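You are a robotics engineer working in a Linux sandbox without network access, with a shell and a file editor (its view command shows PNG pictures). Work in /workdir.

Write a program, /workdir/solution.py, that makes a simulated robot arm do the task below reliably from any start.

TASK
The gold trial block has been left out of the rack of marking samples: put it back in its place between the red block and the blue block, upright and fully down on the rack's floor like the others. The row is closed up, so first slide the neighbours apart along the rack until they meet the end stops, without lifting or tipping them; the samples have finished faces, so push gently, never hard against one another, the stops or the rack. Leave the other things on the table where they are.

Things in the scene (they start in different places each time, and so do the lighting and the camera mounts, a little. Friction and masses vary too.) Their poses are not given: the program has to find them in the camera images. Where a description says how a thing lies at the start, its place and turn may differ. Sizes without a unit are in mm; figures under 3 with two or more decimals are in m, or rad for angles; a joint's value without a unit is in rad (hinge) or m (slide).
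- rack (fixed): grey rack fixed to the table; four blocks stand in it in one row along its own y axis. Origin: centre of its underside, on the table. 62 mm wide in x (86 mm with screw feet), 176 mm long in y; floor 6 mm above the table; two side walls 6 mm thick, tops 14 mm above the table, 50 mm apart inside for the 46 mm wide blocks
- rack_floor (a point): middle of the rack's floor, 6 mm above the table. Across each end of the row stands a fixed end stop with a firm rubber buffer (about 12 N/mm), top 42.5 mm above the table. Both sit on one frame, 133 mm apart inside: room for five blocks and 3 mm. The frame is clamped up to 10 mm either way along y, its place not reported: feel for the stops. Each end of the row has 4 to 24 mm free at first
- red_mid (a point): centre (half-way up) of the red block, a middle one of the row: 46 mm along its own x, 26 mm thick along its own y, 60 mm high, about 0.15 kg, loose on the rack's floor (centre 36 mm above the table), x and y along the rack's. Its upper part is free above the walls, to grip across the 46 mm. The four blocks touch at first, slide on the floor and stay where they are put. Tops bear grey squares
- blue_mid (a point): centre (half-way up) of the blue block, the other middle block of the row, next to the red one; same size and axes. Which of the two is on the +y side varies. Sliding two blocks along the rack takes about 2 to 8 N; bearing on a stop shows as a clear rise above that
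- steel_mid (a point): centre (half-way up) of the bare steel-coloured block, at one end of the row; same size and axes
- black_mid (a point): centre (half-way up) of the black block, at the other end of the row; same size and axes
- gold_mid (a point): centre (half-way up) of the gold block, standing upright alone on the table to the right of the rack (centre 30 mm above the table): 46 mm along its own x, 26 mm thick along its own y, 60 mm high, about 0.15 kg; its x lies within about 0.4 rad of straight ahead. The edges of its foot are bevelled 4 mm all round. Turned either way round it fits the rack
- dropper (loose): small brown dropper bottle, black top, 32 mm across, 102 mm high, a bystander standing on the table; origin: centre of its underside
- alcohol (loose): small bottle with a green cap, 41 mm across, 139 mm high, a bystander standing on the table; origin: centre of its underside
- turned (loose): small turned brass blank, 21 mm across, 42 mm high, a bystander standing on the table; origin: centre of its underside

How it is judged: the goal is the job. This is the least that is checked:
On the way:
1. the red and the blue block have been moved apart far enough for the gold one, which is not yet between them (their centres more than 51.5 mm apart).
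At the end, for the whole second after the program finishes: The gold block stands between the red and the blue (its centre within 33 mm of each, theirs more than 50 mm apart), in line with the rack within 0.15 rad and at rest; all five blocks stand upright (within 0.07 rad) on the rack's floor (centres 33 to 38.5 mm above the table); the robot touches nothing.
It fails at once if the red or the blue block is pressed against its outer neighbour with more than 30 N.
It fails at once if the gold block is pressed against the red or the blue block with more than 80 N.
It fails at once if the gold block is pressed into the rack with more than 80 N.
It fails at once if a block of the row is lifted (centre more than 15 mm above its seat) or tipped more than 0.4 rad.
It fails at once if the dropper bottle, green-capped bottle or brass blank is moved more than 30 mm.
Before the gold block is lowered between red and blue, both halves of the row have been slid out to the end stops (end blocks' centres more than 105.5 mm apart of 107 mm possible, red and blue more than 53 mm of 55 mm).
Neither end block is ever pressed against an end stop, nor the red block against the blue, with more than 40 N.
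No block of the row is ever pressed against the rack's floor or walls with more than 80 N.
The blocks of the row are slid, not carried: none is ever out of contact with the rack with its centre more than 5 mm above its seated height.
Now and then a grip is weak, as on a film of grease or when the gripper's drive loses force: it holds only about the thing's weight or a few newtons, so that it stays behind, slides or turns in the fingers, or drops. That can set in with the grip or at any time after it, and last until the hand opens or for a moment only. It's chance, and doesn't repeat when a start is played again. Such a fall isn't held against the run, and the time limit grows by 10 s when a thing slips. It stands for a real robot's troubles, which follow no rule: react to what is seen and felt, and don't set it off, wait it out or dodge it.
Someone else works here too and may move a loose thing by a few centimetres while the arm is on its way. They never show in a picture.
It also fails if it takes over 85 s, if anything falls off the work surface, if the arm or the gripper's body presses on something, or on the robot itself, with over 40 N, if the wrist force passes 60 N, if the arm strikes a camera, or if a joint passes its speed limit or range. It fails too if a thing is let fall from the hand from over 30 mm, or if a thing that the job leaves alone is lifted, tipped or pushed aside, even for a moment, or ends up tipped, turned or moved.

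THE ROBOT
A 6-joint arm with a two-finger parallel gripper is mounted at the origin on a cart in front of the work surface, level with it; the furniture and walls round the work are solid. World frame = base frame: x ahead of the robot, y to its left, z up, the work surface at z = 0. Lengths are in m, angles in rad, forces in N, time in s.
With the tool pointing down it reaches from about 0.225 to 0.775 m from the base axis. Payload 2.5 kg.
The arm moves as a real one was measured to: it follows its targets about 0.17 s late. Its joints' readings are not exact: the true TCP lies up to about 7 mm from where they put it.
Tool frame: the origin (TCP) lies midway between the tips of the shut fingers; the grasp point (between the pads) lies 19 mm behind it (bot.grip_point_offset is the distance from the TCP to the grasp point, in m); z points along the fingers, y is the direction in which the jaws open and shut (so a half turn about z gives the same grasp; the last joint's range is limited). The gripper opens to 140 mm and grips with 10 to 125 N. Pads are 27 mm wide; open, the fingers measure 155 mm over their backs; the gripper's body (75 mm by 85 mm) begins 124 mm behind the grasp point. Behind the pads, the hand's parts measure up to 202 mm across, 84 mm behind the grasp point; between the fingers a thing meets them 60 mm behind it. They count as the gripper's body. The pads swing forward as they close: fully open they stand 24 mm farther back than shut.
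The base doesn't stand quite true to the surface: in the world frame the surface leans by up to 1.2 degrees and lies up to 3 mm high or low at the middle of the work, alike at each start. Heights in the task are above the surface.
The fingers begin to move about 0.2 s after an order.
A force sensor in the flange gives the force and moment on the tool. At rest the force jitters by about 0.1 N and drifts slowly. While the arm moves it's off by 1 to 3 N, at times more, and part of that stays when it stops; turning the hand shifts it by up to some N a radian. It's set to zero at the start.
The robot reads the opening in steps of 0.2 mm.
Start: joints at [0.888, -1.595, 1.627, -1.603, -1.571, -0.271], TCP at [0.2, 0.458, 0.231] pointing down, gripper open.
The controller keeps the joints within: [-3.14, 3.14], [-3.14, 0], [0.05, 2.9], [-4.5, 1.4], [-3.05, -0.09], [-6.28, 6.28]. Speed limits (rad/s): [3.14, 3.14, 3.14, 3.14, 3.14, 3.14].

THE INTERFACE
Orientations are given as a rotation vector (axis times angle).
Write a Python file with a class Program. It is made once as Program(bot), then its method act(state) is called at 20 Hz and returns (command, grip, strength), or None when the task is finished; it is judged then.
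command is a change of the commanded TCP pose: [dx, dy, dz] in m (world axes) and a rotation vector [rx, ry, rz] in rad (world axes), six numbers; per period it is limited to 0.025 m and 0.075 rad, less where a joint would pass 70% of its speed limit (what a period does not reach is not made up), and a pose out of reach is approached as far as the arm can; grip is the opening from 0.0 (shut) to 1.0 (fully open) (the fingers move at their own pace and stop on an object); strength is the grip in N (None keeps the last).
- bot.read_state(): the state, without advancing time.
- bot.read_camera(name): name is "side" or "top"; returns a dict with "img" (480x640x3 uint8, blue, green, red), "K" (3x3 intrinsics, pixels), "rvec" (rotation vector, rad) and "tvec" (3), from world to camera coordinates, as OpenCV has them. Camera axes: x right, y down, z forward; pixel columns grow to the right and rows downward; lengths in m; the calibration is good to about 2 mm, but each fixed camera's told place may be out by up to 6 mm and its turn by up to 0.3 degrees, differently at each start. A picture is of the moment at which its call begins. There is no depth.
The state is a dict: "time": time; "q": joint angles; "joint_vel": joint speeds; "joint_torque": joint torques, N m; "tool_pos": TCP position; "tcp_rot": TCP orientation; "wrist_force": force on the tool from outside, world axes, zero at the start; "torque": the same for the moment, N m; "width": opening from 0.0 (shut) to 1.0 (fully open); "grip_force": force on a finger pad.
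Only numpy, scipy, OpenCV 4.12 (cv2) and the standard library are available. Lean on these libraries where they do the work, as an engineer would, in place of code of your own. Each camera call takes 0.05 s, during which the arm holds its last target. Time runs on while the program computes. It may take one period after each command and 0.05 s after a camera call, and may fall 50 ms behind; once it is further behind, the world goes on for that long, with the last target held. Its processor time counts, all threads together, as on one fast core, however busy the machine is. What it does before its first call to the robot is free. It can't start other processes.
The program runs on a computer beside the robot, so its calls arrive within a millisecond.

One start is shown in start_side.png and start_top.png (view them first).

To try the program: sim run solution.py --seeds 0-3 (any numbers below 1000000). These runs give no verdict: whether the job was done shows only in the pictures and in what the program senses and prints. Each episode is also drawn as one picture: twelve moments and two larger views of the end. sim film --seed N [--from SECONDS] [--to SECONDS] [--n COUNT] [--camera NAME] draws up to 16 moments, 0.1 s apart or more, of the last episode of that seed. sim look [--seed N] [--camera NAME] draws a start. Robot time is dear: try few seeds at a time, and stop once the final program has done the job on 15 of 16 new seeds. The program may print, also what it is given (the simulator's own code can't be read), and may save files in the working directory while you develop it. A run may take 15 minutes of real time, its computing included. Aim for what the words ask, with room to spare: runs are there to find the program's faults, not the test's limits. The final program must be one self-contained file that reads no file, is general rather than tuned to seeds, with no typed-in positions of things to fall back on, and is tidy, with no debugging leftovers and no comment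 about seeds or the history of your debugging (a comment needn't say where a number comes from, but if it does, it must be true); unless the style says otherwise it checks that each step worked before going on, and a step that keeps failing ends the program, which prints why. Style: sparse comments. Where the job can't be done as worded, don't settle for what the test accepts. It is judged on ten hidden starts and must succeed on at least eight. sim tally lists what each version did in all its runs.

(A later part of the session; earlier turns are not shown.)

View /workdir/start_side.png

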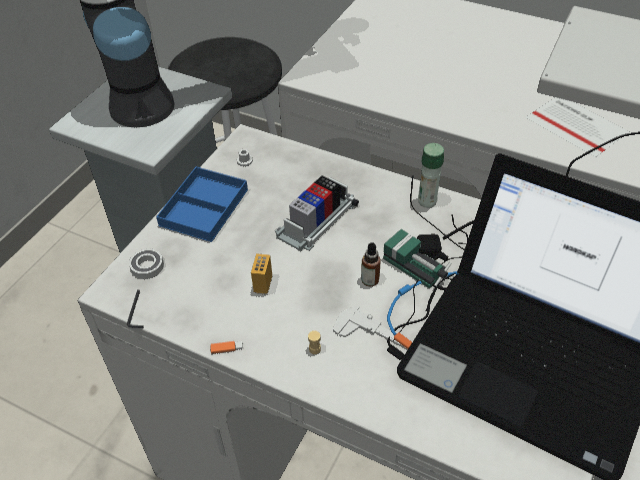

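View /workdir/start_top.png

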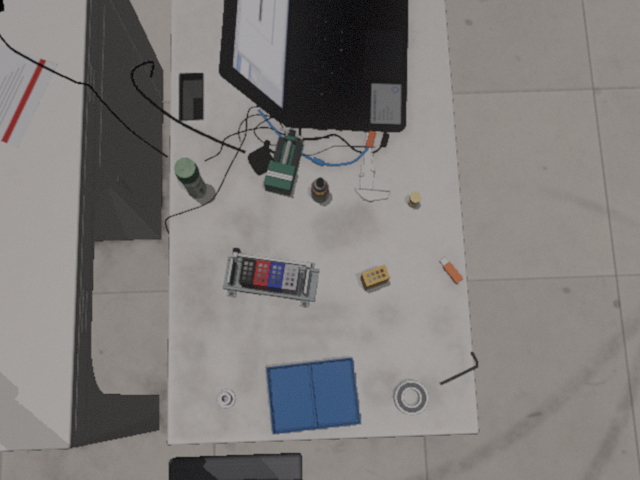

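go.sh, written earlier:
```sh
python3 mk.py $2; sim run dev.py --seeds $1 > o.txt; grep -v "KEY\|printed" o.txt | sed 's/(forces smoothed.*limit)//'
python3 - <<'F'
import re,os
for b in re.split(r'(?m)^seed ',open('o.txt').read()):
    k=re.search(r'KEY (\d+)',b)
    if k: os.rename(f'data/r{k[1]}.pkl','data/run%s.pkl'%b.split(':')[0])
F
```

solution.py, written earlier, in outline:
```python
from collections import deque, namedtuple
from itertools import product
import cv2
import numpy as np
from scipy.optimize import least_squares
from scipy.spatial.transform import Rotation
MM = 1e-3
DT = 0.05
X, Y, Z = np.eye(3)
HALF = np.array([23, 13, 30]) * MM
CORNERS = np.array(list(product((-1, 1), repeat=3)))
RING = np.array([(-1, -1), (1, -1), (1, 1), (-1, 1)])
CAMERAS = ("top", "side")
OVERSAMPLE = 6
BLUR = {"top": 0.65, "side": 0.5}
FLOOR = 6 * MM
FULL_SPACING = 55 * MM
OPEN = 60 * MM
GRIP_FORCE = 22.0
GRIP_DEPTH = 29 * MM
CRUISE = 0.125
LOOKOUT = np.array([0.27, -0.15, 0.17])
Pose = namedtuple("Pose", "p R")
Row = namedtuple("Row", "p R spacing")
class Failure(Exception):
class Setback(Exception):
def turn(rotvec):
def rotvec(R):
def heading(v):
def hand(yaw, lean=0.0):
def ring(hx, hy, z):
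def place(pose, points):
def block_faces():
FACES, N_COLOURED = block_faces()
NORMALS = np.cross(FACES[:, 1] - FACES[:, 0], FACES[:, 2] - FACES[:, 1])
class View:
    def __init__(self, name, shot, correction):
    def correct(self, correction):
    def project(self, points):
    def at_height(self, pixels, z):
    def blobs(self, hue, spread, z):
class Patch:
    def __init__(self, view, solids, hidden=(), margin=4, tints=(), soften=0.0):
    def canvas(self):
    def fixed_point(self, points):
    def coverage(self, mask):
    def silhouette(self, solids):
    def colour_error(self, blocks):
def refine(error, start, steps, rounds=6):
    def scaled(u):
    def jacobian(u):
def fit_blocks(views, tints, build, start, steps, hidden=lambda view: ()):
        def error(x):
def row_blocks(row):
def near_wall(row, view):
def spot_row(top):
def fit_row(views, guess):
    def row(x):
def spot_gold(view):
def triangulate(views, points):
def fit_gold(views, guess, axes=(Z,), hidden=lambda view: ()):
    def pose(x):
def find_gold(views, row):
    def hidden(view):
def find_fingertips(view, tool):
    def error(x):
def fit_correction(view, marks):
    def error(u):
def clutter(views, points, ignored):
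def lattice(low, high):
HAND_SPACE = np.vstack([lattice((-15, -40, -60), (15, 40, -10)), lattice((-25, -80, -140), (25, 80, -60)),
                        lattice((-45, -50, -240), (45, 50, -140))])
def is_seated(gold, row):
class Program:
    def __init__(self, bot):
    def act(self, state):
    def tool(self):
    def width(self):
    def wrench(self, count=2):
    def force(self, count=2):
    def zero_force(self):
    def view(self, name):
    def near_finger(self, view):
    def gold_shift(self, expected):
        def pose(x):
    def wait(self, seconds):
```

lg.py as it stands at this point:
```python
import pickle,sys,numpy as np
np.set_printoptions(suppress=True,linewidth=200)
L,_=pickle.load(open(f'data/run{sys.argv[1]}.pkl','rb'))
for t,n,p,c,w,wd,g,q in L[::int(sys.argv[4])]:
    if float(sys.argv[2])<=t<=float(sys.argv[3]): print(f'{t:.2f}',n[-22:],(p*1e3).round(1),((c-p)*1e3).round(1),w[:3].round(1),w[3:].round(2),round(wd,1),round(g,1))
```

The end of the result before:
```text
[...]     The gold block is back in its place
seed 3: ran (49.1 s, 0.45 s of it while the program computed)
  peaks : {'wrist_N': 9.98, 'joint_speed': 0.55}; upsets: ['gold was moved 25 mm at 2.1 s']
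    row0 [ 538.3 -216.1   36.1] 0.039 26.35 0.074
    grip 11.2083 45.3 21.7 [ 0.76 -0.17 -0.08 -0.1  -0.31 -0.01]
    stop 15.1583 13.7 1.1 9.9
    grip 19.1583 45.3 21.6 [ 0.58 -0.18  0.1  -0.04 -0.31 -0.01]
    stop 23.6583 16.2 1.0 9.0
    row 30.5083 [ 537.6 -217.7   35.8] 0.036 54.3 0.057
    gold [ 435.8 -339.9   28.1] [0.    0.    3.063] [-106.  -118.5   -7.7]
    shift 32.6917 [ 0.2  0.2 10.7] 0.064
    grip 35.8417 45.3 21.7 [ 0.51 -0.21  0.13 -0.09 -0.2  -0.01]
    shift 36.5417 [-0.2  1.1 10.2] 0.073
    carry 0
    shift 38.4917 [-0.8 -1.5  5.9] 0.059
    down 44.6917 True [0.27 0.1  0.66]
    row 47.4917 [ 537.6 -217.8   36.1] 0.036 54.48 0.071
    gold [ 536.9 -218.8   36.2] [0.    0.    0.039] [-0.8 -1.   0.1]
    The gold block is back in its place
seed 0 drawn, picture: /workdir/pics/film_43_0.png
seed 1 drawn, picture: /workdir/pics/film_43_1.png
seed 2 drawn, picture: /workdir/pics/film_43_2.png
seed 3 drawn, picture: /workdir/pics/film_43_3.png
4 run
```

```bash
cd /workdir; cat > sv.py <<'E'
import pickle,sys,cv2,numpy as np
from solution import *
L,S=pickle.load(open(f'data/run{sys.argv[1]}.pkl','rb'))
r=[]
for n,sh,c,st in S:
    if n=='side' and st['time']>float(sys.argv[2]) and st['tool_pos'][0]>.3:
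        u,v=View(n,sh,c).project(st['tool_pos']).astype(int)
        im=cv2.resize(sh['img'][v-45:v+45,u-40:u+40],None,fx=5,fy=5,interpolation=2);cv2.putText(im,f"{st['time']:.1f}",(5,20),0,.7,(0,0,255),2);r.append(im)
while len(r)%4:r.append(r[0]*0)
cv2.imwrite('a.png',np.vstack([np.hstack(r[i:i+4]) for i in range(0,len(r),4)]))
E
python3 lg.py 0 19.6 26.5 3; echo; python3 lg.py 0 37 40.5 2; echo; python3 lg.py 2 39.5 46.5 2; sim film --seed 1 --from 83.5 --to 88 --n 8 --camera side
```

```text
19.69 pread/grip/set_fingers [ 628.3 -158.9   38.8] [ 0. -0.  0.] [ 0.3 -0.   0.1] [-0.    0.01  0.  ] 60.0 0.0
19.84 pread/grip/set_fingers [ 628.3 -158.9   38.8] [ 0. -0. -0.] [ 0.3  0.4 -0. ] [ 0. -0.  0.] 58.5 0.0
19.99 pread/grip/set_fingers [ 628.3 -158.8   38.8] [ 0. -0. -0.] [ 0.3  0.2 -0. ] [ 0.    0.01 -0.  ] 53.5 0.0
20.14 spread/grip [ 628.4 -158.9   38.8] [-0.1 -0.  -0.1] [ 0.3 -0.3  0.5] [-0.   -0.17 -0.01] 48.6 0.3
20.29 spread/grip [ 628.5 -158.9   39.1] [-0.2  0.1 -0.2] [-0.6 -0.1  3. ] [ 0.12  0.15 -0.  ] 45.5 21.8
20.44 spread/grip [ 628.6 -158.9   39.1] [-0.3  0.  -0.1] [2.  0.  0.8] [-0.   -0.67 -0.01] 45.1 24.0
20.59 spread/grip [ 628.6 -158.9   39.1] [-0.2  0.  -0.1] [ 2.5 -0.5 -0.3] [-0.06 -0.77  0.01] 45.5 14.7
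20.74 spread/slide_to_stop [ 628.7 -158.8   39.1] [-0.1 -0.2 -0.1] [ 1.3 -0.2 -0.1] [ 0.02 -0.58  0.01] 45.5 14.5
20.89 spread/slide_to_stop [ 628.7 -159.    39.1] [-0.1 -0.7 -0.1] [ 1.  -0.1  0.5] [ 0.14 -0.41  0.02] 45.5 14.5
21.04 spread/slide_to_stop [ 628.8 -159.4   39.1] [-0.2 -0.9 -0.1] [0.7 0.5 0.7] [ 0.24 -0.35  0.03] 45.5 14.5
21.19 spread/slide_to_stop [ 628.8 -159.9   39. ] [-0.2 -0.9 -0.1] [1.1 0.5 0.7] [ 0.26 -0.34  0.01] 45.5 14.5
21.34 spread/slide_to_stop [ 628.8 -160.5   39. ] [-0.1 -0.9 -0.1] [0.8 0.6 0.7] [ 0.26 -0.33  0.01] 45.5 14.5
21.49 spread/slide_to_stop [ 628.8 -161.1   39. ] [-0.2 -1.  -0.1] [0.6 1.  0.5] [ 0.26 -0.32  0.01] 45.5 14.5
21.64 spread/slide_to_stop [ 628.8 -161.7   39. ] [-0.2 -1.  -0.1] [0.7 1.  0.2] [ 0.27 -0.32  0.02] 45.5 14.5
21.79 spread/slide_to_stop [ 628.8 -162.3   39. ] [-0.2 -1.  -0.1] [0.9 1.2 0.4] [ 0.27 -0.32  0.01] 45.5 14.5
21.94 spread/slide_to_stop [ 628.8 -162.9   39. ] [-0.2 -0.9 -0.1] [0.8 1.  0.7] [ 0.28 -0.31  0.01] 45.5 14.5
22.09 spread/slide_to_stop [ 628.7 -163.5   39. ] [-0.1 -1.  -0.1] [0.7 0.9 0.7] [ 0.27 -0.31  0.01] 45.5 14.5
22.24 spread/slide_to_stop [ 628.8 -164.1   39. ] [-0.2 -0.9 -0.1] [0.6 1.  0.5] [ 0.26 -0.3   0.02] 45.5 14.5
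22.39 spread/slide_to_stop [ 628.8 -164.7   39. ] [-0.1 -1.  -0.1] [0.6 0.7 0.4] [ 0.27 -0.29  0.01] 45.5 14.5
22.54 spread/slide_to_stop [ 628.8 -165.3   39. ] [-0.1 -1.  -0.1] [0.9 0.5 0.4] [ 0.26 -0.29  0.02] 45.5 14.5
22.69 spread/slide_to_stop [ 628.8 -165.9   39. ] [-0.1 -0.9 -0.1] [0.6 0.7 0.5] [ 0.24 -0.29  0.02] 45.5 14.5
22.84 spread/slide_to_stop [ 628.8 -166.5   39. ] [-0.1 -1.  -0.1] [0.9 0.8 0.5] [ 0.25 -0.29  0.02] 45.5 14.5
22.99 spread/slide_to_stop [ 628.8 -167.1   39. ] [-0.1 -0.9 -0.1] [0.7 0.9 0.5] [ 0.25 -0.28  0.02] 45.5 14.5
23.14 spread/slide_to_stop [ 628.7 -167.7   39. ] [-0.1 -0.9 -0.1] [0.7 0.8 0.4] [ 0.23 -0.26  0.02] 45.5 14.5
23.29 spread/slide_to_stop [ 628.8 -168.3   39. ] [-0.1 -0.9 -0.1] [0.7 0.9 0.6] [ 0.24 -0.26  0.02] 45.5 14.5
23.44 spread/slide_to_stop [ 628.8 -168.9   39. ] [-0.1 -0.9 -0.1] [0.4 1.  0.4] [ 0.23 -0.26  0.03] 45.5 14.5
23.59 spread/slide_to_stop [ 628.8 -169.5   39. ] [-0.1 -0.9 -0.1] [1.  0.5 0.7] [ 0.22 -0.27  0.02] 45.5 14.5
23.74 spread/slide_to_stop [ 628.7 -170.1   39. ] [-0.1 -0.9 -0.1] [0.7 0.5 0.4] [ 0.21 -0.26  0.01] 45.5 14.5
23.89 spread/slide_to_stop [ 628.7 -170.7   39. ] [-0.1 -0.9 -0.1] [0.7 0.5 0.2] [ 0.2  -0.26  0.03] 45.5 14.5
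24.04 spread/slide_to_stop [ 628.7 -171.3   39. ] [-0.1 -0.9 -0.1] [0.5 0.6 0.1] [ 0.19 -0.27  0.02] 45.5 14.5
24.19 spread/slide_to_stop [ 628.8 -171.9   39.1] [-0.1 -0.9 -0.1] [0.4 0.7 0.9] [ 0.29 -0.19  0.02] 45.3 23.5
24.34 spread/slide_to_stop [ 628.8 -172.5   39.1] [-0.1 -1.  -0.1] [0.5 0.2 1.1] [ 0.29 -0.19  0.  ] 45.3 23.5
24.49 spread/slide_to_stop [ 628.7 -173.1   39.1] [-0.1 -1.  -0.1] [0.6 0.7 1. ] [ 0.29 -0.18  0.02] 45.3 23.5
24.64 spread/slide_to_stop [ 628.7 -173.7   39.1] [-0.1 -1.  -0.1] [0.4 0.9 0.7] [ 0.31 -0.21  0.01] 45.3 23.5
24.79 spread/slide_to_stop [ 628.8 -174.1   39.1] [-0.1 -1.2 -0. ] [-0.1  2.7  1.7] [ 0.95 -0.1   0.02] 45.3 23.5
24.94 spread/slide_to_stop [ 628.8 -174.4   39.1] [-0.1 -1.5  0. ] [-0.1  4.8  1.9] [ 1.57 -0.    0.01] 45.3 23.6
25.09 spread/slide_to_stop [ 628.7 -174.7   39.1] [-0.1 -1.8  0.1] [-0.3  6.7  2. ] [2.15 0.02 0.01] 45.3 23.6
25.24 spread/slide_to_stop [ 628.7 -175.    39.2] [-0.1 -2.   0.2] [-0.5  8.   2.9] [ 2.64  0.14 -0.02] 45.3 23.6
25.39 ead/slide_to_stop/wait [ 628.7 -175.4   39.3] [ 0.   0.1 -0. ] [-0.6  9.2  2.9] [ 3.05  0.17 -0.03] 45.3 23.6
25.54 ead/slide_to_stop/wait [ 628.8 -174.8   39.2] [-0.  -0.5  0. ] [-0.4  5.5  1.6] [ 1.76  0.07 -0.02] 45.3 23.5
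25.69 spread/slide_to_stop [ 628.8 -174.6   39.2] [-0.  -0.5  0. ] [-0.3  4.3  1.5] [ 1.36  0.05 -0.02] 45.3 23.5
25.84 spread/slide_to_stop [ 628.8 -174.5   39.2] [-0.  -0.4  0. ] [-0.4  3.7  1.2] [ 1.19  0.03 -0.02] 45.3 23.5
25.99 spread/slide_to_stop [ 628.8 -174.4   39.2] [-0.  -0.4  0. ] [-0.1  2.9  0.7] [ 1.01 -0.01 -0.02] 45.3 23.5
26.14 ad/release/set_fingers [ 628.8 -174.4   39.2] [-0.  -0.4  0. ] [0.1 2.6 0.6] [ 0.87 -0.05 -0.02] 45.3 23.4
26.29 ad/release/set_fingers [ 628.8 -174.3   39.2] [-0.  -0.5  0. ] [0.2 2.6 0.3] [ 0.84 -0.04 -0.01] 45.3 23.4
26.44 ad/release/set_fingers [ 628.7 -174.8   39.2] [ 0. -0.  0.] [ 0.1 -0.3  0.4] [-0.01  0.    0.  ] 50.1 0.0

37.08 pread/grip/set_fingers [ 626.8 -102.6   38.8] [ 0. -0. -0.] [-0.3 -0.2 -0. ] [-0.    0.01  0.01] 60.0 0.0
37.18 pread/grip/set_fingers [ 626.8 -102.7   38.8] [ 0. -0. -0.] [-0.1 -0.   0.1] [-0.   -0.01  0.  ] 60.0 0.0
37.28 pread/grip/set_fingers [ 626.8 -102.6   38.8] [ 0. -0. -0.] [ 0.   0.1 -0.1] [0.   0.01 0.  ] 60.0 0.0
37.38 pread/grip/set_fingers [ 626.8 -102.6   38.8] [ 0. -0. -0.] [ 0.1 -0.3  0.1] [ 0. -0. -0.] 56.8 0.0
37.48 pread/grip/set_fingers [ 626.8 -102.6   38.8] [ 0. -0. -0.] [ 0.  -0.4  0.1] [-0.    0.01 -0.  ] 53.5 0.0
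37.58 pread/grip/set_fingers [ 626.8 -102.7   38.8] [-0. -0. -0.] [ 0.2 -0.2  0.4] [ 0.02 -0.09  0.  ] 50.3 0.1
37.68 spread/grip [ 627.4 -102.7   39.2] [-0.5 -0.  -0.4] [3.4 0.2 0.8] [ 0.14 -1.24 -0.  ] 47.0 1.8
37.78 spread/grip [ 627.6 -102.6   39.3] [-0.5 -0.  -0.5] [4.2 0.  1.2] [ 0.14 -1.53  0.01] 45.5 21.9
37.88 spread/grip [ 627.6 -102.6   39.3] [-0.4 -0.  -0.4] [3.1 0.2 1.8] [ 0.18 -1.3   0.01] 45.5 22.0
37.98 spread/grip [ 627.6 -102.6   39.3] [-0.3 -0.  -0.4] [2.4 0.1 2.5] [ 0.2  -0.94  0.02] 45.5 22.2
38.08 spread/grip [ 627.7 -102.6   39.3] [-0.3 -0.  -0.3] [1.4 0.4 2.6] [ 0.19 -0.71  0.02] 45.5 22.4
38.18 spread/grip [ 627.7 -102.6   39.3] [-0.3 -0.  -0.2] [1.2 0.2 2. ] [ 0.17 -0.58  0.03] 45.5 22.4
38.28 spread/slide_to_stop [ 627.7 -102.6   39.3] [-0.3  0.4 -0.2] [1.5 0.1 1.2] [ 0.12 -0.62  0.03] 45.5 22.4
38.38 spread/slide_to_stop [ 627.7 -102.6   39.3] [-0.2  0.7 -0.2] [ 1.9 -1.2  0.5] [-0.18 -0.69  0.03] 45.5 22.3
38.48 spread/slide_to_stop [ 627.7 -102.5   39.4] [-0.2  1.  -0.2] [ 1.7 -1.8  0.2] [-0.55 -0.65  0.03] 45.5 22.2
38.58 spread/slide_to_stop [ 627.7 -102.2   39.4] [-0.2  1.2 -0.3] [ 1.1 -2.9  0.9] [-0.83 -0.51  0.03] 45.5 22.2
38.68 spread/slide_to_stop [ 627.7 -102.    39.4] [-0.2  1.4 -0.3] [ 1.2 -4.   1.1] [-1.19 -0.4   0.03] 45.5 22.2
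38.78 spread/slide_to_stop [ 627.8 -101.8   39.5] [-0.2  1.6 -0.3] [ 1.1 -5.2  1.1] [-1.58 -0.36  0.04] 45.5 22.2
38.88 spread/slide_to_stop [ 627.8 -101.6   39.5] [-0.2  1.8 -0.3] [ 0.7 -6.8  1. ] [-2.06 -0.33  0.02] 45.5 22.1
38.98 spread/slide_to_stop [ 627.8 -101.5   39.6] [-0.3  2.  -0.4] [ 1.2 -7.6  1.1] [-2.54 -0.33  0.02] 45.5 22.1
39.08 spread/slide_to_stop [ 627.8 -101.3   39.6] [-0.3  2.3 -0.4] [ 1.2 -9.1  0.9] [-3.03 -0.36  0.  ] 45.5 22.1
39.18 spread/slide_to_stop [ 627.8 -101.2   39.6] [-0.3  2.5 -0.5] [  1.  -10.5   0.8] [-3.52 -0.44 -0.04] 45.5 22.0
39.28 spread/slide_to_stop [ 627.9 -101.    39.7] [-0.3  2.8 -0.5] [  0.7 -12.    0.8] [-4.01 -0.42 -0.07] 45.5 22.0
39.38 ead/slide_to_stop/wait [ 627.9 -100.9   39.7] [0. 0. 0.] [  1.3 -13.4   0.5] [-4.51 -0.42 -0.09] 45.5 22.0
39.48 ead/slide_to_stop/wait [ 627.9 -101.    39.8] [ 0.   0.2 -0. ] [  1.4 -11.4  -1.3] [-3.94 -0.55 -0.07] 45.5 21.8
39.58 ead/slide_to_stop/wait [ 627.9 -101.4   39.7] [0.  0.6 0. ] [ 1.1 -7.1 -2.7] [-2.45 -0.5  -0.04] 45.5 21.8
39.68 spread/slide_to_stop [ 627.9 -101.6   39.7] [-0.   0.6  0. ] [ 1.7 -5.5 -2.6] [-1.99 -0.56 -0.04] 45.5 21.9
39.78 spread/slide_to_stop [ 627.9 -101.7   39.7] [-0.   0.5  0. ] [ 1.4 -5.2 -3.3] [-1.77 -0.58 -0.02] 45.5 21.9
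39.88 spread/slide_to_stop [ 627.9 -101.7   39.7] [-0.   0.5  0.1] [ 1.4 -4.6 -3.1] [-1.58 -0.57 -0.02] 45.5 21.9
39.98 spread/slide_to_stop [ 627.9 -101.8   39.7] [-0.   0.4  0.1] [ 1.6 -4.  -3.4] [-1.42 -0.58 -0.02] 45.5 21.9
40.08 spread/slide_to_stop [ 627.9 -101.8   39.6] [-0.   0.4  0.1] [ 1.5 -3.7 -3.4] [-1.29 -0.57 -0.01] 45.5 21.9
40.18 spread/slide_to_stop [ 627.9 -101.9   39.6] [0.  0.3 0.1] [ 1.9 -3.1 -3.7] [-1.16 -0.57 -0.02] 45.5 21.9
40.28 ad/release/set_fingers [ 627.9 -101.9   39.6] [-0.   0.3  0.1] [ 1.5 -2.6 -3.2] [-1.05 -0.57 -0.01] 45.5 21.9
40.38 ad/release/set_fingers [ 627.9 -101.9   39.6] [-0.   0.3  0.1] [ 1.7 -2.6 -3.5] [-0.96 -0.56 -0.01] 45.5 21.9
40.48 ad/release/set_fingers [ 627.9 -101.9   39.6] [-0.   0.3  0.1] [ 1.3 -2.8 -3. ] [-0.93 -0.57 -0.01] 45.5 21.9

39.57 to_gap/zero_force/wait [517.1 -96.7 111. ] [0.1 0.1 0.1] [ 0.2 -1.5 -2. ] [ 0.03 -0.01 -0.03] 45.3 21.8
39.72 to_gap/zero_force/wait [517.1 -96.6 111. ] [ 0.1 -0.   0.1] [ 0.3 -1.7 -2.1] [ 0.03 -0.01 -0.03] 45.3 21.8
39.82 to_gap/zero_force/wait [517.1 -96.6 111. ] [ 0.1 -0.   0.1] [ 0.3 -1.4 -1.8] [ 0.02 -0.01 -0.03] 45.3 21.8
39.92 insert/lower_into_gap [517.1 -96.5 111. ] [ 0.1 -0.1 -2.4] [ 0.  -0.  -0.2] [-0.    0.    0.01] 45.3 21.8
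40.02 insert/lower_into_gap [517.1 -96.6 110.3] [ 0.1 -0.  -4.1] [-0.2  0.2  0.9] [-0.01 -0.01  0.  ] 45.3 21.8
40.12 insert/lower_into_gap [517.1 -96.6 108.4] [ 0.1 -0.  -4.8] [-0.2  0.2  0.7] [-0.   -0.01  0.01] 45.3 21.8
40.22 insert/lower_into_gap [517.1 -96.6 106.1] [ 0.1 -0.  -4.9] [-0.   0.2  0.6] [ 0.   -0.01 -0.  ] 45.3 21.8
40.32 insert/lower_into_gap [517.1 -96.6 103.6] [ 0.1 -0.  -3.9] [0.1 0.5 0.2] [-0.01 -0.01  0.01] 45.3 21.8
40.42 insert/lower_into_gap [517.  -96.5 101.3] [ 0.1 -0.1 -2. ] [0.1 0.8 0.5] [-0.01  0.01  0.01] 45.3 21.8
40.52 insert/lower_into_gap [517.  -96.5 100. ] [ 0.1 -0.1 -1.1] [0.  0.4 0.4] [-0.   -0.01  0.01] 45.3 21.8
40.62 insert/lower_into_gap [517.1 -96.5  99.3] [ 0.1 -0.1 -0.8] [-0.1  0.6  0.6] [-0.01 -0.02  0.01] 45.3 21.8
40.72 insert/lower_into_gap [517.1 -96.5  98.8] [ 0.1 -0.1 -0.7] [-0.1  0.5  0.7] [-0.01 -0.01  0.01] 45.3 21.8
40.82 insert/lower_into_gap [517.1 -96.5  98.4] [ 0.1 -0.1 -0.7] [-0.6  0.6  0.5] [-0.01 -0.01  0.01] 45.3 21.8
40.92 insert/lower_into_gap [517.1 -96.5  98. ] [ 0.1 -0.1 -0.7] [0.1 1.1 0.2] [-0.02 -0.01  0.02] 45.3 21.8
41.02 insert/lower_into_gap [517.1 -96.6  97.6] [ 0.1 -0.  -0.7] [0.2 0.7 0.7] [-0.01 -0.02  0.01] 45.3 21.8
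41.12 insert/lower_into_gap [517.1 -96.5  97.2] [ 0.1 -0.1 -0.7] [-0.1  0.5  0.3] [-0.01 -0.01  0.01] 45.3 21.8
41.22 insert/lower_into_gap [517.1 -96.5  96.8] [ 0.1 -0.1 -0.7] [-0.1  0.4  0.5] [-0.   -0.01  0.01] 45.3 21.8
41.32 insert/lower_into_gap [517.1 -96.5  96.4] [ 0.1 -0.1 -0.7] [-0.2  0.6  0.5] [-0.01 -0.01  0.01] 45.3 21.8
41.42 insert/lower_into_gap [517.1 -96.5  96. ] [ 0.1 -0.1 -0.7] [-0.1  0.3  0.4] [-0.   -0.01  0.01] 45.3 21.8
41.52 insert/lower_into_gap [517.1 -96.5  95.6] [ 0.1 -0.  -0.7] [ 0.  -0.   0.5] [-0.01 -0.    0.01] 45.3 21.8
41.62 insert/lower_into_gap [517.1 -96.5  95.2] [ 0.1 -0.  -0.7] [0.2 0.5 0.3] [-0.   -0.01  0.02] 45.3 21.8
41.72 insert/lower_into_gap [517.1 -96.5  94.8] [ 0.1 -0.1 -0.7] [-0.3  0.7  0.7] [ 0.07 -0.02  0.01] 45.3 21.8
41.82 insert/lower_into_gap [517.1 -96.5  94.4] [ 0.  -0.1 -0.7] [-0.1  1.3  1.4] [ 0.29 -0.05  0.02] 45.3 21.9
41.92 insert/lower_into_gap [517.2 -96.4  94.1] [-0.  -0.1 -0.8] [0.2 1.7 2.4] [ 0.34 -0.12  0.02] 45.3 22.0
42.02 insert/lower_into_gap [517.3 -96.4  93.7] [-0.  -0.  -0.7] [-0.1  2.5  3.2] [ 0.62 -0.1   0.03] 45.3 22.1
42.12 insert/lower_into_gap [517.3 -96.2  93.4] [-0.1  0.  -0.5] [0.1 3.  4.5] [ 0.82 -0.13  0.03] 45.3 22.2
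42.22 insert/lower_into_gap [517.4 -96.1  93.2] [-0.1  0.1 -0.4] [0.3 3.1 5. ] [ 0.88 -0.12  0.03] 45.3 22.2
42.32 insert/lower_into_gap [517.4 -95.9  93.1] [-0.1  0.1 -0.3] [-0.3  2.6  5.1] [ 0.77 -0.08  0.02] 45.3 22.3
42.42 insert/lower_into_gap [517.5 -95.8  93.1] [-0.1  0.1 -0.2] [0.1 2.  4.7] [ 0.58 -0.1   0.01] 45.3 22.2
42.52 insert/lower_into_gap [517.5 -95.6  93. ] [-0.1  0.1 -0.3] [0.9 1.6 3.1] [ 0.45 -0.29  0.03] 45.3 22.1
42.62 insert/lower_into_gap [517.4 -95.4  92.8] [ 0.  -0.  -2.6] [-0.   1.4  0.9] [ 0.41 -0.12  0.03] 45.3 21.9
42.72 insert/lower_into_gap [517.4 -95.4  91.9] [ 0.1 -0.1 -4.2] [0.  1.5 1.1] [ 0.35 -0.09  0.02] 45.3 21.9
42.82 insert/lower_into_gap [517.4 -95.3  90. ] [ 0.1 -0.1 -4.8] [0.2 1.5 1. ] [ 0.32 -0.08  0.01] 45.3 21.9
42.92 insert/lower_into_gap [517.4 -95.2  87.6] [ 0.1 -0.1 -4.9] [0.  1.1 0.7] [ 0.27 -0.07  0.02] 45.3 21.9
43.02 insert/lower_into_gap [517.3 -95.2  85.2] [ 0.1 -0.1 -5. ] [0.2 0.8 0.3] [ 0.23 -0.07  0.02] 45.3 21.9
43.12 insert/lower_into_gap [517.3 -95.2  82.7] [ 0.1 -0.1 -5. ] [0.1 1.3 0.9] [ 0.22 -0.06  0.03] 45.3 21.9
43.22 insert/lower_into_gap [517.4 -95.2  80.2] [ 0.1 -0.1 -5. ] [0.4 1.2 0.5] [ 0.22 -0.05  0.02] 45.3 21.9
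43.32 insert/lower_into_gap [517.4 -95.2  77.7] [ 0.1 -0.1 -5. ] [0.2 0.8 0.9] [ 0.2  -0.05  0.01] 45.3 21.9
43.42 insert/lower_into_gap [517.4 -95.1  75.2] [ 0.1 -0.  -5. ] [0.6 1.6 0.7] [ 0.2  -0.05  0.03] 45.3 21.9
43.52 insert/lower_into_gap [517.4 -95.1  72.7] [ 0.1 -0.  -5. ] [-0.3  1.2  1.1] [ 0.16 -0.04  0.02] 45.3 21.9
43.62 insert/lower_into_gap [517.4 -95.1  70.2] [ 0.1 -0.  -2.9] [0.1 0.8 0.8] [ 0.11 -0.03  0.01] 45.3 21.9
43.72 insert/lower_into_gap [517.3 -95.   68.3] [ 0.2 -0.1 -1.4] [-0.   0.9  0.8] [ 0.06 -0.03  0.02] 45.3 21.9
43.82 insert/lower_into_gap [517.3 -95.   67.4] [ 0.1 -0.1 -0.9] [-0.1  1.1  1.1] [ 0.06 -0.02  0.03] 45.3 21.9
43.92 insert/lower_into_gap [517.4 -95.   66.9] [ 0.1 -0.1 -0.8] [0.  0.8 0.4] [ 0.07 -0.02  0.02] 45.3 21.9
44.02 insert/lower_into_gap [517.4 -95.   66.4] [ 0.1 -0.1 -0.7] [0.3 0.2 0.7] [ 0.03 -0.03  0.01] 45.3 22.0
44.12 insert/lower_into_gap [517.4 -95.1  66. ] [ 0.1 -0.1 -0.7] [0.1 0.2 0.8] [ 0.05 -0.03  0.01] 45.3 22.1
44.22 insert/lower_into_gap [517.4 -95.1  65.7] [ 0.  -0.  -0.8] [-0.2  0.4  1.2] [ 0.04 -0.03  0.  ] 45.3 22.2
44.32 insert/lower_into_gap [517.4 -95.1  65.3] [ 0.  -0.  -0.8] [-0.   0.5  1.5] [ 0.04 -0.05  0.01] 45.3 22.2
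44.42 insert/lower_into_gap [517.4 -95.1  64.9] [ 0.  -0.1 -0.8] [0.  0.6 1.2] [ 0.04 -0.06  0.01] 45.3 22.2
44.52 insert/lower_into_gap [517.5 -95.1  64.5] [ 0.  -0.  -0.8] [-0.3  0.2  1.3] [ 0.05 -0.06  0.01] 45.3 22.2
44.62 insert/lower_into_gap [517.4 -95.1  64.1] [ 0.  -0.  -0.8] [0.1 0.6 1.7] [ 0.05 -0.07  0.01] 45.3 22.2
44.72 insert/lower_into_gap [517.4 -95.1  63.7] [ 0.  -0.  -0.8] [0.4 0.6 1.4] [ 0.05 -0.06  0.01] 45.3 22.2
44.82 insert/lower_into_gap [517.5 -95.1  63.3] [ 0.  -0.  -1.8] [-0.3  0.6  1.7] [ 0.04 -0.06  0.  ] 45.3 22.2
44.92 insert/lower_into_gap [517.5 -95.1  62.7] [ 0.  -0.  -3.8] [-0.1  0.6  1.8] [ 0.08 -0.05  0.02] 45.3 22.2
45.02 insert/lower_into_gap [517.5 -95.1  61.1] [ 0.  -0.1 -4.7] [-0.6  0.7  1.5] [ 0.08 -0.06  0.01] 45.3 22.2
45.12 insert/lower_into_gap [517.5 -95.1  58.9] [ 0. -0. -5.] [-0.   1.1  1.5] [ 0.09 -0.05  0.01] 45.3 22.2
45.22 insert/lower_into_gap [517.4 -95.1  56.5] [ 0.  -0.1 -5. ] [-0.4  0.8  1.4] [ 0.09 -0.05  0.01] 45.3 22.2
45.32 insert/lower_into_gap [517.4 -95.   54. ] [ 0.  -0.1 -5.1] [0.  1.  1.3] [ 0.1  -0.06  0.01] 45.3 22.2
45.42 insert/lower_into_gap [517.4 -95.   51.5] [ 0.  -0.1 -5.1] [-0.   0.8  1.3] [ 0.1  -0.07  0.02] 45.3 22.2
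45.52 insert/lower_into_gap [517.4 -95.   49. ] [ 0.  -0.1 -5.1] [0.1 0.9 1.2] [ 0.12 -0.05  0.02] 45.3 22.2
45.62 insert/lower_into_gap [517.4 -95.   46.5] [ 0.  -0.1 -5.1] [0.2 0.3 1.5] [ 0.13 -0.07  0.01] 45.3 22.2
45.72 insert/lower_into_gap [517.5 -95.   44. ] [ 0.  -0.1 -5.1] [0.3 0.7 1.6] [ 0.13 -0.07  0.02] 45.3 22.2
45.82 insert/lower_into_gap [517.5 -95.   41.5] [ 0.  -0.1 -3. ] [0.1 1.2 1.5] [ 0.13 -0.07  0.01] 45.3 22.2
45.92 rt/release/set_fingers [517.9 -95.1  40. ] [-0.4  0.   0.7] [3.4 0.5 1.3] [-0.03 -1.3   0.03] 45.3 22.3
46.02 rt/release/set_fingers [517.9 -95.1  40. ] [-0.4 -0.   0.7] [ 3.7  0.2 -0.7] [-0.11 -1.42  0.04] 45.3 22.1
46.12 rt/release/set_fingers [517.8 -95.1  40.5] [-0.3 -0.   0.2] [ 3.3  0.3 -0.7] [-0.08 -1.26  0.02] 45.3 22.1
46.22 rt/release/set_fingers [517.5 -95.1  40.6] [-0.   0.   0.1] [0.  0.5 2.1] [-0.01  0.01  0.01] 48.6 0.0
46.32 rt/release/set_fingers [517.5 -95.1  40.6] [ 0. -0.  0.] [0.2 0.5 1.9] [-0.01  0.01  0.02] 51.8 0.0
46.42 insert/release [517.5 -95.1  40.7] [0. 0. 0.] [-0.1  0.5  1.9] [-0.    0.02  0.02] 55.1 0.0
picture: /workdir/pics/part_0_1.png
```

View /workdir/pics/part_0_1.png

View /workdir/pics/film_43_1.png

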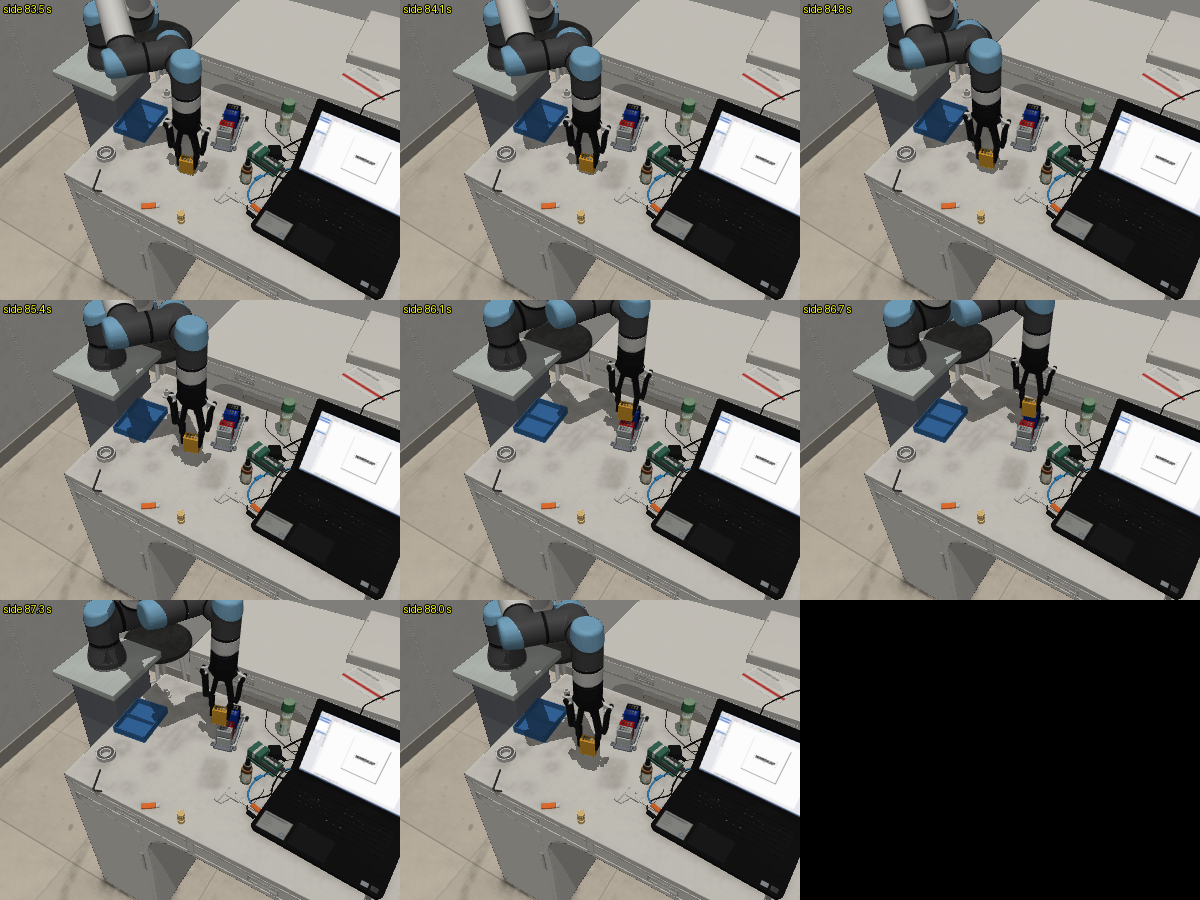

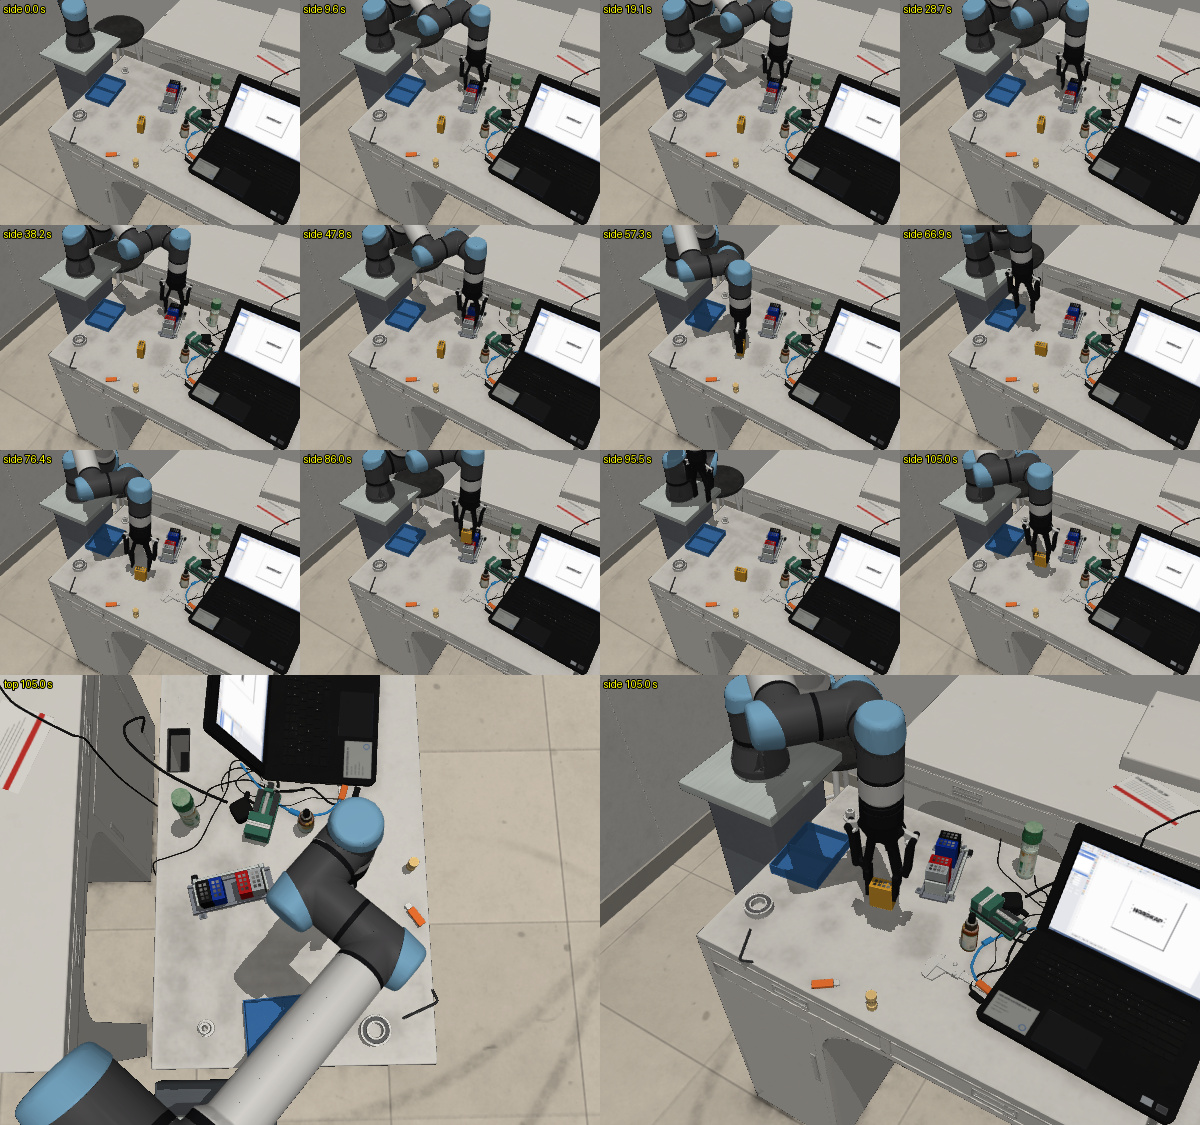

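```bash
cd /workdir; cat > x1.py <<'E'
_Q=Program
class Program(_Q):
    def run(s):
        s.opening=0; P=np.array([.52,-.25,.09])
        yield from s.move([.5,-.25,.23],0,0)
        for lean in (0,.55):
          for d in (Y,-Y,Y,-Y,X,-X,Z,-Z,.15*Y,-.15*Y):
            yield from s.move(P+.02*d,0,lean,settle=False)
            yield from s.move(P)
            print(lean,d,end=' ');t=s.tool();find_fingertips(s.view('top' if lean else 'side'),t)
E
bash go.sh 0 x1.py
```

```text
seed 0: ran (24.25 s)
  peaks : {'wrist_N': 1.4, 'joint_speed': 0.52}
    0 [0. 1. 0.] tips side [-1.32 -1.  ] 0.088
    0 [-0. -1. -0.] tips side [-1.31 -1.03] 0.089
    0 [0. 1. 0.] tips side [-1.32 -0.99] 0.083
    0 [-0. -1. -0.] tips side [-1.33 -1.04] 0.087
    0 [1. 0. 0.] tips side [-1.29 -1.02] 0.09
    0 [-1. -0. -0.] tips side [-1.33 -1.01] 0.086
    0 [0. 0. 1.] tips side [-1.3  -0.95] 0.087
    0 [-0. -0. -1.] tips side [-1.31 -0.99] 0.086
    0 [0.   0.15 0.  ] tips side [-1.28 -1.  ] 0.085
    0 [-0.   -0.15 -0.  ] tips side [-1.31 -1.03] 0.087
    0.55 [0. 1. 0.] tips top [-0.96  0.1 ] 0.106
    0.55 [-0. -1. -0.] tips top [-1.06  0.1 ] 0.1
    0.55 [0. 1. 0.] tips top [-0.92  0.08] 0.092
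    0.55 [-0. -1. -0.] tips top [-1.09  0.07] 0.106
    0.55 [1. 0. 0.] tips top [-1.01  0.09] 0.099
    0.55 [-1. -0. -0.] tips top [-1.    0.09] 0.088
    0.55 [0. 0. 1.] tips top [-0.99  0.07] 0.097
    0.55 [-0. -0. -1.] tips top [-1.    0.07] 0.099
    0.55 [0.   0.15 0.  ] tips top [-0.92  0.13] 0.094
    0.55 [-0.   -0.15 -0.  ] tips top [-1.03  0.09] 0.092
seed 0 drawn, picture: /workdir/pics/film_44_0.png
1 run
```

```bash
cd /workdir; cat > x1.py <<'E'
_Q=Program
class Program(_Q):
    def run(s):
        s.opening=0
        yield from s.move([.45,-.15,.23],0,0)
        G=[(x,y,.11) for k,x in enumerate((.44,.53,.62)) for y in (-.14,-.24,-.34,-.44)[::(-1)**k]]
        for k,lean in enumerate((.55,0,-.55)):
          for P in G[::(-1)**k]:
            yield from s.move(np.array(P),0,lean)
            print(lean,P,end=' ');t=s.tool();find_fingertips(s.view('top' if lean else 'side'),t)
E
bash go.sh 0 x1.py | sort -s -k1,3;  bash go.sh 10 x1.py | sort -s -k1,3
```

```text
    -0.55 (0.44, -0.14, 0.11) tips top [-0.03 -1.35] 0.112
    -0.55 (0.44, -0.24, 0.11) tips top [-0.12 -1.13] 0.108
    -0.55 (0.44, -0.34, 0.11) tips top [-0.2  -0.79] 0.11
    -0.55 (0.44, -0.44, 0.11) tips top [-0.26 -0.47] 0.105
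    -0.55 (0.53, -0.14, 0.11) tips top [ 0.53 -1.06] 0.105
    -0.55 (0.53, -0.24, 0.11) tips top [ 0.32 -0.84] 0.093
    -0.55 (0.53, -0.34, 0.11) tips top [ 0.31 -0.57] 0.099
    -0.55 (0.53, -0.44, 0.11) tips top [ 0.49 -0.37] 0.107
    -0.55 (0.62, -0.14, 0.11) tips top [ 0.7  -0.49] 0.11
    -0.55 (0.62, -0.24, 0.11) tips top [ 0.69 -0.66] 0.104
    -0.55 (0.62, -0.34, 0.11) tips top [ 0.79 -0.47] 0.104
    0 (0.44, -0.14, 0.11) tips side [-1.15 -1.1 ] 0.086
    0 (0.44, -0.24, 0.11) tips side [-0.93 -1.  ] 0.095
    0 (0.44, -0.34, 0.11) tips side [-0.54 -1.05] 0.095
    0 (0.44, -0.44, 0.11) tips side [-0.32 -1.18] 0.081
    0 (0.53, -0.14, 0.11) tips side [-1.48 -0.72] 0.078
    0 (0.53, -0.24, 0.11) tips side [-1.32 -0.87] 0.081
    0 (0.53, -0.34, 0.11) tips side [-1.09 -0.83] 0.085
    0 (0.53, -0.44, 0.11) tips side [-0.84 -0.88] 0.098
    0 (0.62, -0.14, 0.11) tips side [-1.85  0.29] 0.234
    0 (0.62, -0.24, 0.11) tips side [-1.81 -0.31] 0.083
    0 (0.62, -0.34, 0.11) tips side [-1.64 -0.51] 0.096
    0 (0.62, -0.44, 0.11) tips side [-1.38 -0.44] 0.097
    0.55 (0.44, -0.14, 0.11) tips top [-0.81 -0.36] 0.095
    0.55 (0.44, -0.24, 0.11) tips top [-1.09 -0.16] 0.086
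    0.55 (0.44, -0.34, 0.11) tips top [-1.57  0.01] 0.101
    0.55 (0.44, -0.44, 0.11) tips top [-1.87  0.21] 0.097
    0.55 (0.53, -0.14, 0.11) tips top [-0.11 -0.14] 0.087
    0.55 (0.53, -0.24, 0.11) tips top [-0.69  0.02] 0.093
    0.55 (0.53, -0.34, 0.11) tips top [-1.28  0.23] 0.093
    0.55 (0.53, -0.44, 0.11) tips top [-1.66  0.39] 0.097
    0.55 (0.62, -0.14, 0.11) tips top [0.28 0.09] 0.152
    0.55 (0.62, -0.24, 0.11) tips top [-0.33  0.22] 0.083
    0.55 (0.62, -0.34, 0.11) tips top [-0.82  0.36] 0.088
    0.55 (0.62, -0.44, 0.11) tips top [-1.2   0.55] 0.088
    Stopped: the arm does not reach its target
  peaks : {'wrist_N': 1.85, 'joint_speed': 0.6}
1 run
seed 0 drawn, picture: /workdir/pics/film_45_0.png
seed 0: ran (46.77 s, 0.07 s of it while the program computed)
    -0.55 (0.44, -0.14, 0.11) tips top [-1.2   1.13] 0.124
    -0.55 (0.44, -0.24, 0.11) tips top [-1.26  1.25] 0.094
    -0.55 (0.44, -0.34, 0.11) tips top [-1.16  1.43] 0.134
    -0.55 (0.44, -0.44, 0.11) tips top [-1.15  1.54] 0.177
    -0.55 (0.53, -0.14, 0.11) tips top [-0.88  1.54] 0.091
    -0.55 (0.53, -0.24, 0.11) tips top [-0.92  1.55] 0.105
    -0.55 (0.53, -0.34, 0.11) tips top [-0.69  1.65] 0.176
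    -0.55 (0.53, -0.44, 0.11) tips top [-0.44  1.66] 0.186
    -0.55 (0.62, -0.14, 0.11) tips top [-0.17  1.59] 0.11
    -0.55 (0.62, -0.24, 0.11) tips top [-0.22  1.7 ] 0.141
    -0.55 (0.62, -0.34, 0.11) tips top [0.02 1.61] 0.201
    0 (0.44, -0.14, 0.11) tips side [ 0.05 -3.29] 0.084
    0 (0.44, -0.24, 0.11) tips side [ 0.42 -3.37] 0.095
    0 (0.44, -0.34, 0.11) tips side [ 0.7  -3.46] 0.11
    0 (0.44, -0.44, 0.11) tips side [ 1.16 -3.68] 0.119
    0 (0.53, -0.14, 0.11) tips side [-0.23 -3.21] 0.107
    0 (0.53, -0.24, 0.11) tips side [ 0.06 -3.46] 0.141
    0 (0.53, -0.34, 0.11) tips side [ 0.38 -3.5 ] 0.118
    0 (0.53, -0.44, 0.11) tips side [ 0.71 -3.42] 0.173
    0 (0.62, -0.14, 0.11) tips side [-0.77 -2.69] 0.14
    0 (0.62, -0.24, 0.11) tips side [6.35 7.44] 0.269
    0 (0.62, -0.34, 0.11) tips side [ 0.03 -6.41] 0.286
    0 (0.62, -0.44, 0.11) tips side [ 0.26 -3.33] 0.182
    0.55 (0.44, -0.14, 0.11) tips top [-1.36  2.09] 0.103
    0.55 (0.44, -0.24, 0.11) tips top [-1.93  2.16] 0.115
    0.55 (0.44, -0.34, 0.11) tips top [-2.33  2.32] 0.094
    0.55 (0.44, -0.44, 0.11) tips top [-2.69  2.47] 0.061
    0.55 (0.53, -0.14, 0.11) tips top [-0.99  2.19] 0.105
    0.55 (0.53, -0.24, 0.11) tips top [-1.6   2.38] 0.107
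    0.55 (0.53, -0.34, 0.11) tips top [-1.99  2.57] 0.092
    0.55 (0.53, -0.44, 0.11) tips top [-2.28  2.73] 0.056
    0.55 (0.62, -0.14, 0.11) tips top [-0.75  2.39] 0.099
    0.55 (0.62, -0.24, 0.11) tips top [-1.2  2.6] 0.116
    0.55 (0.62, -0.34, 0.11) tips top [-1.6  2.8] 0.094
    0.55 (0.62, -0.44, 0.11) tips top [-2.2   3.04] 0.072
    Stopped: the arm does not reach its target
  peaks : {'wrist_N': 1.85, 'joint_speed': 0.6}
1 run
seed 10 drawn, picture: /workdir/pics/film_46_10.png
seed 10: ran (46.7 s)
```

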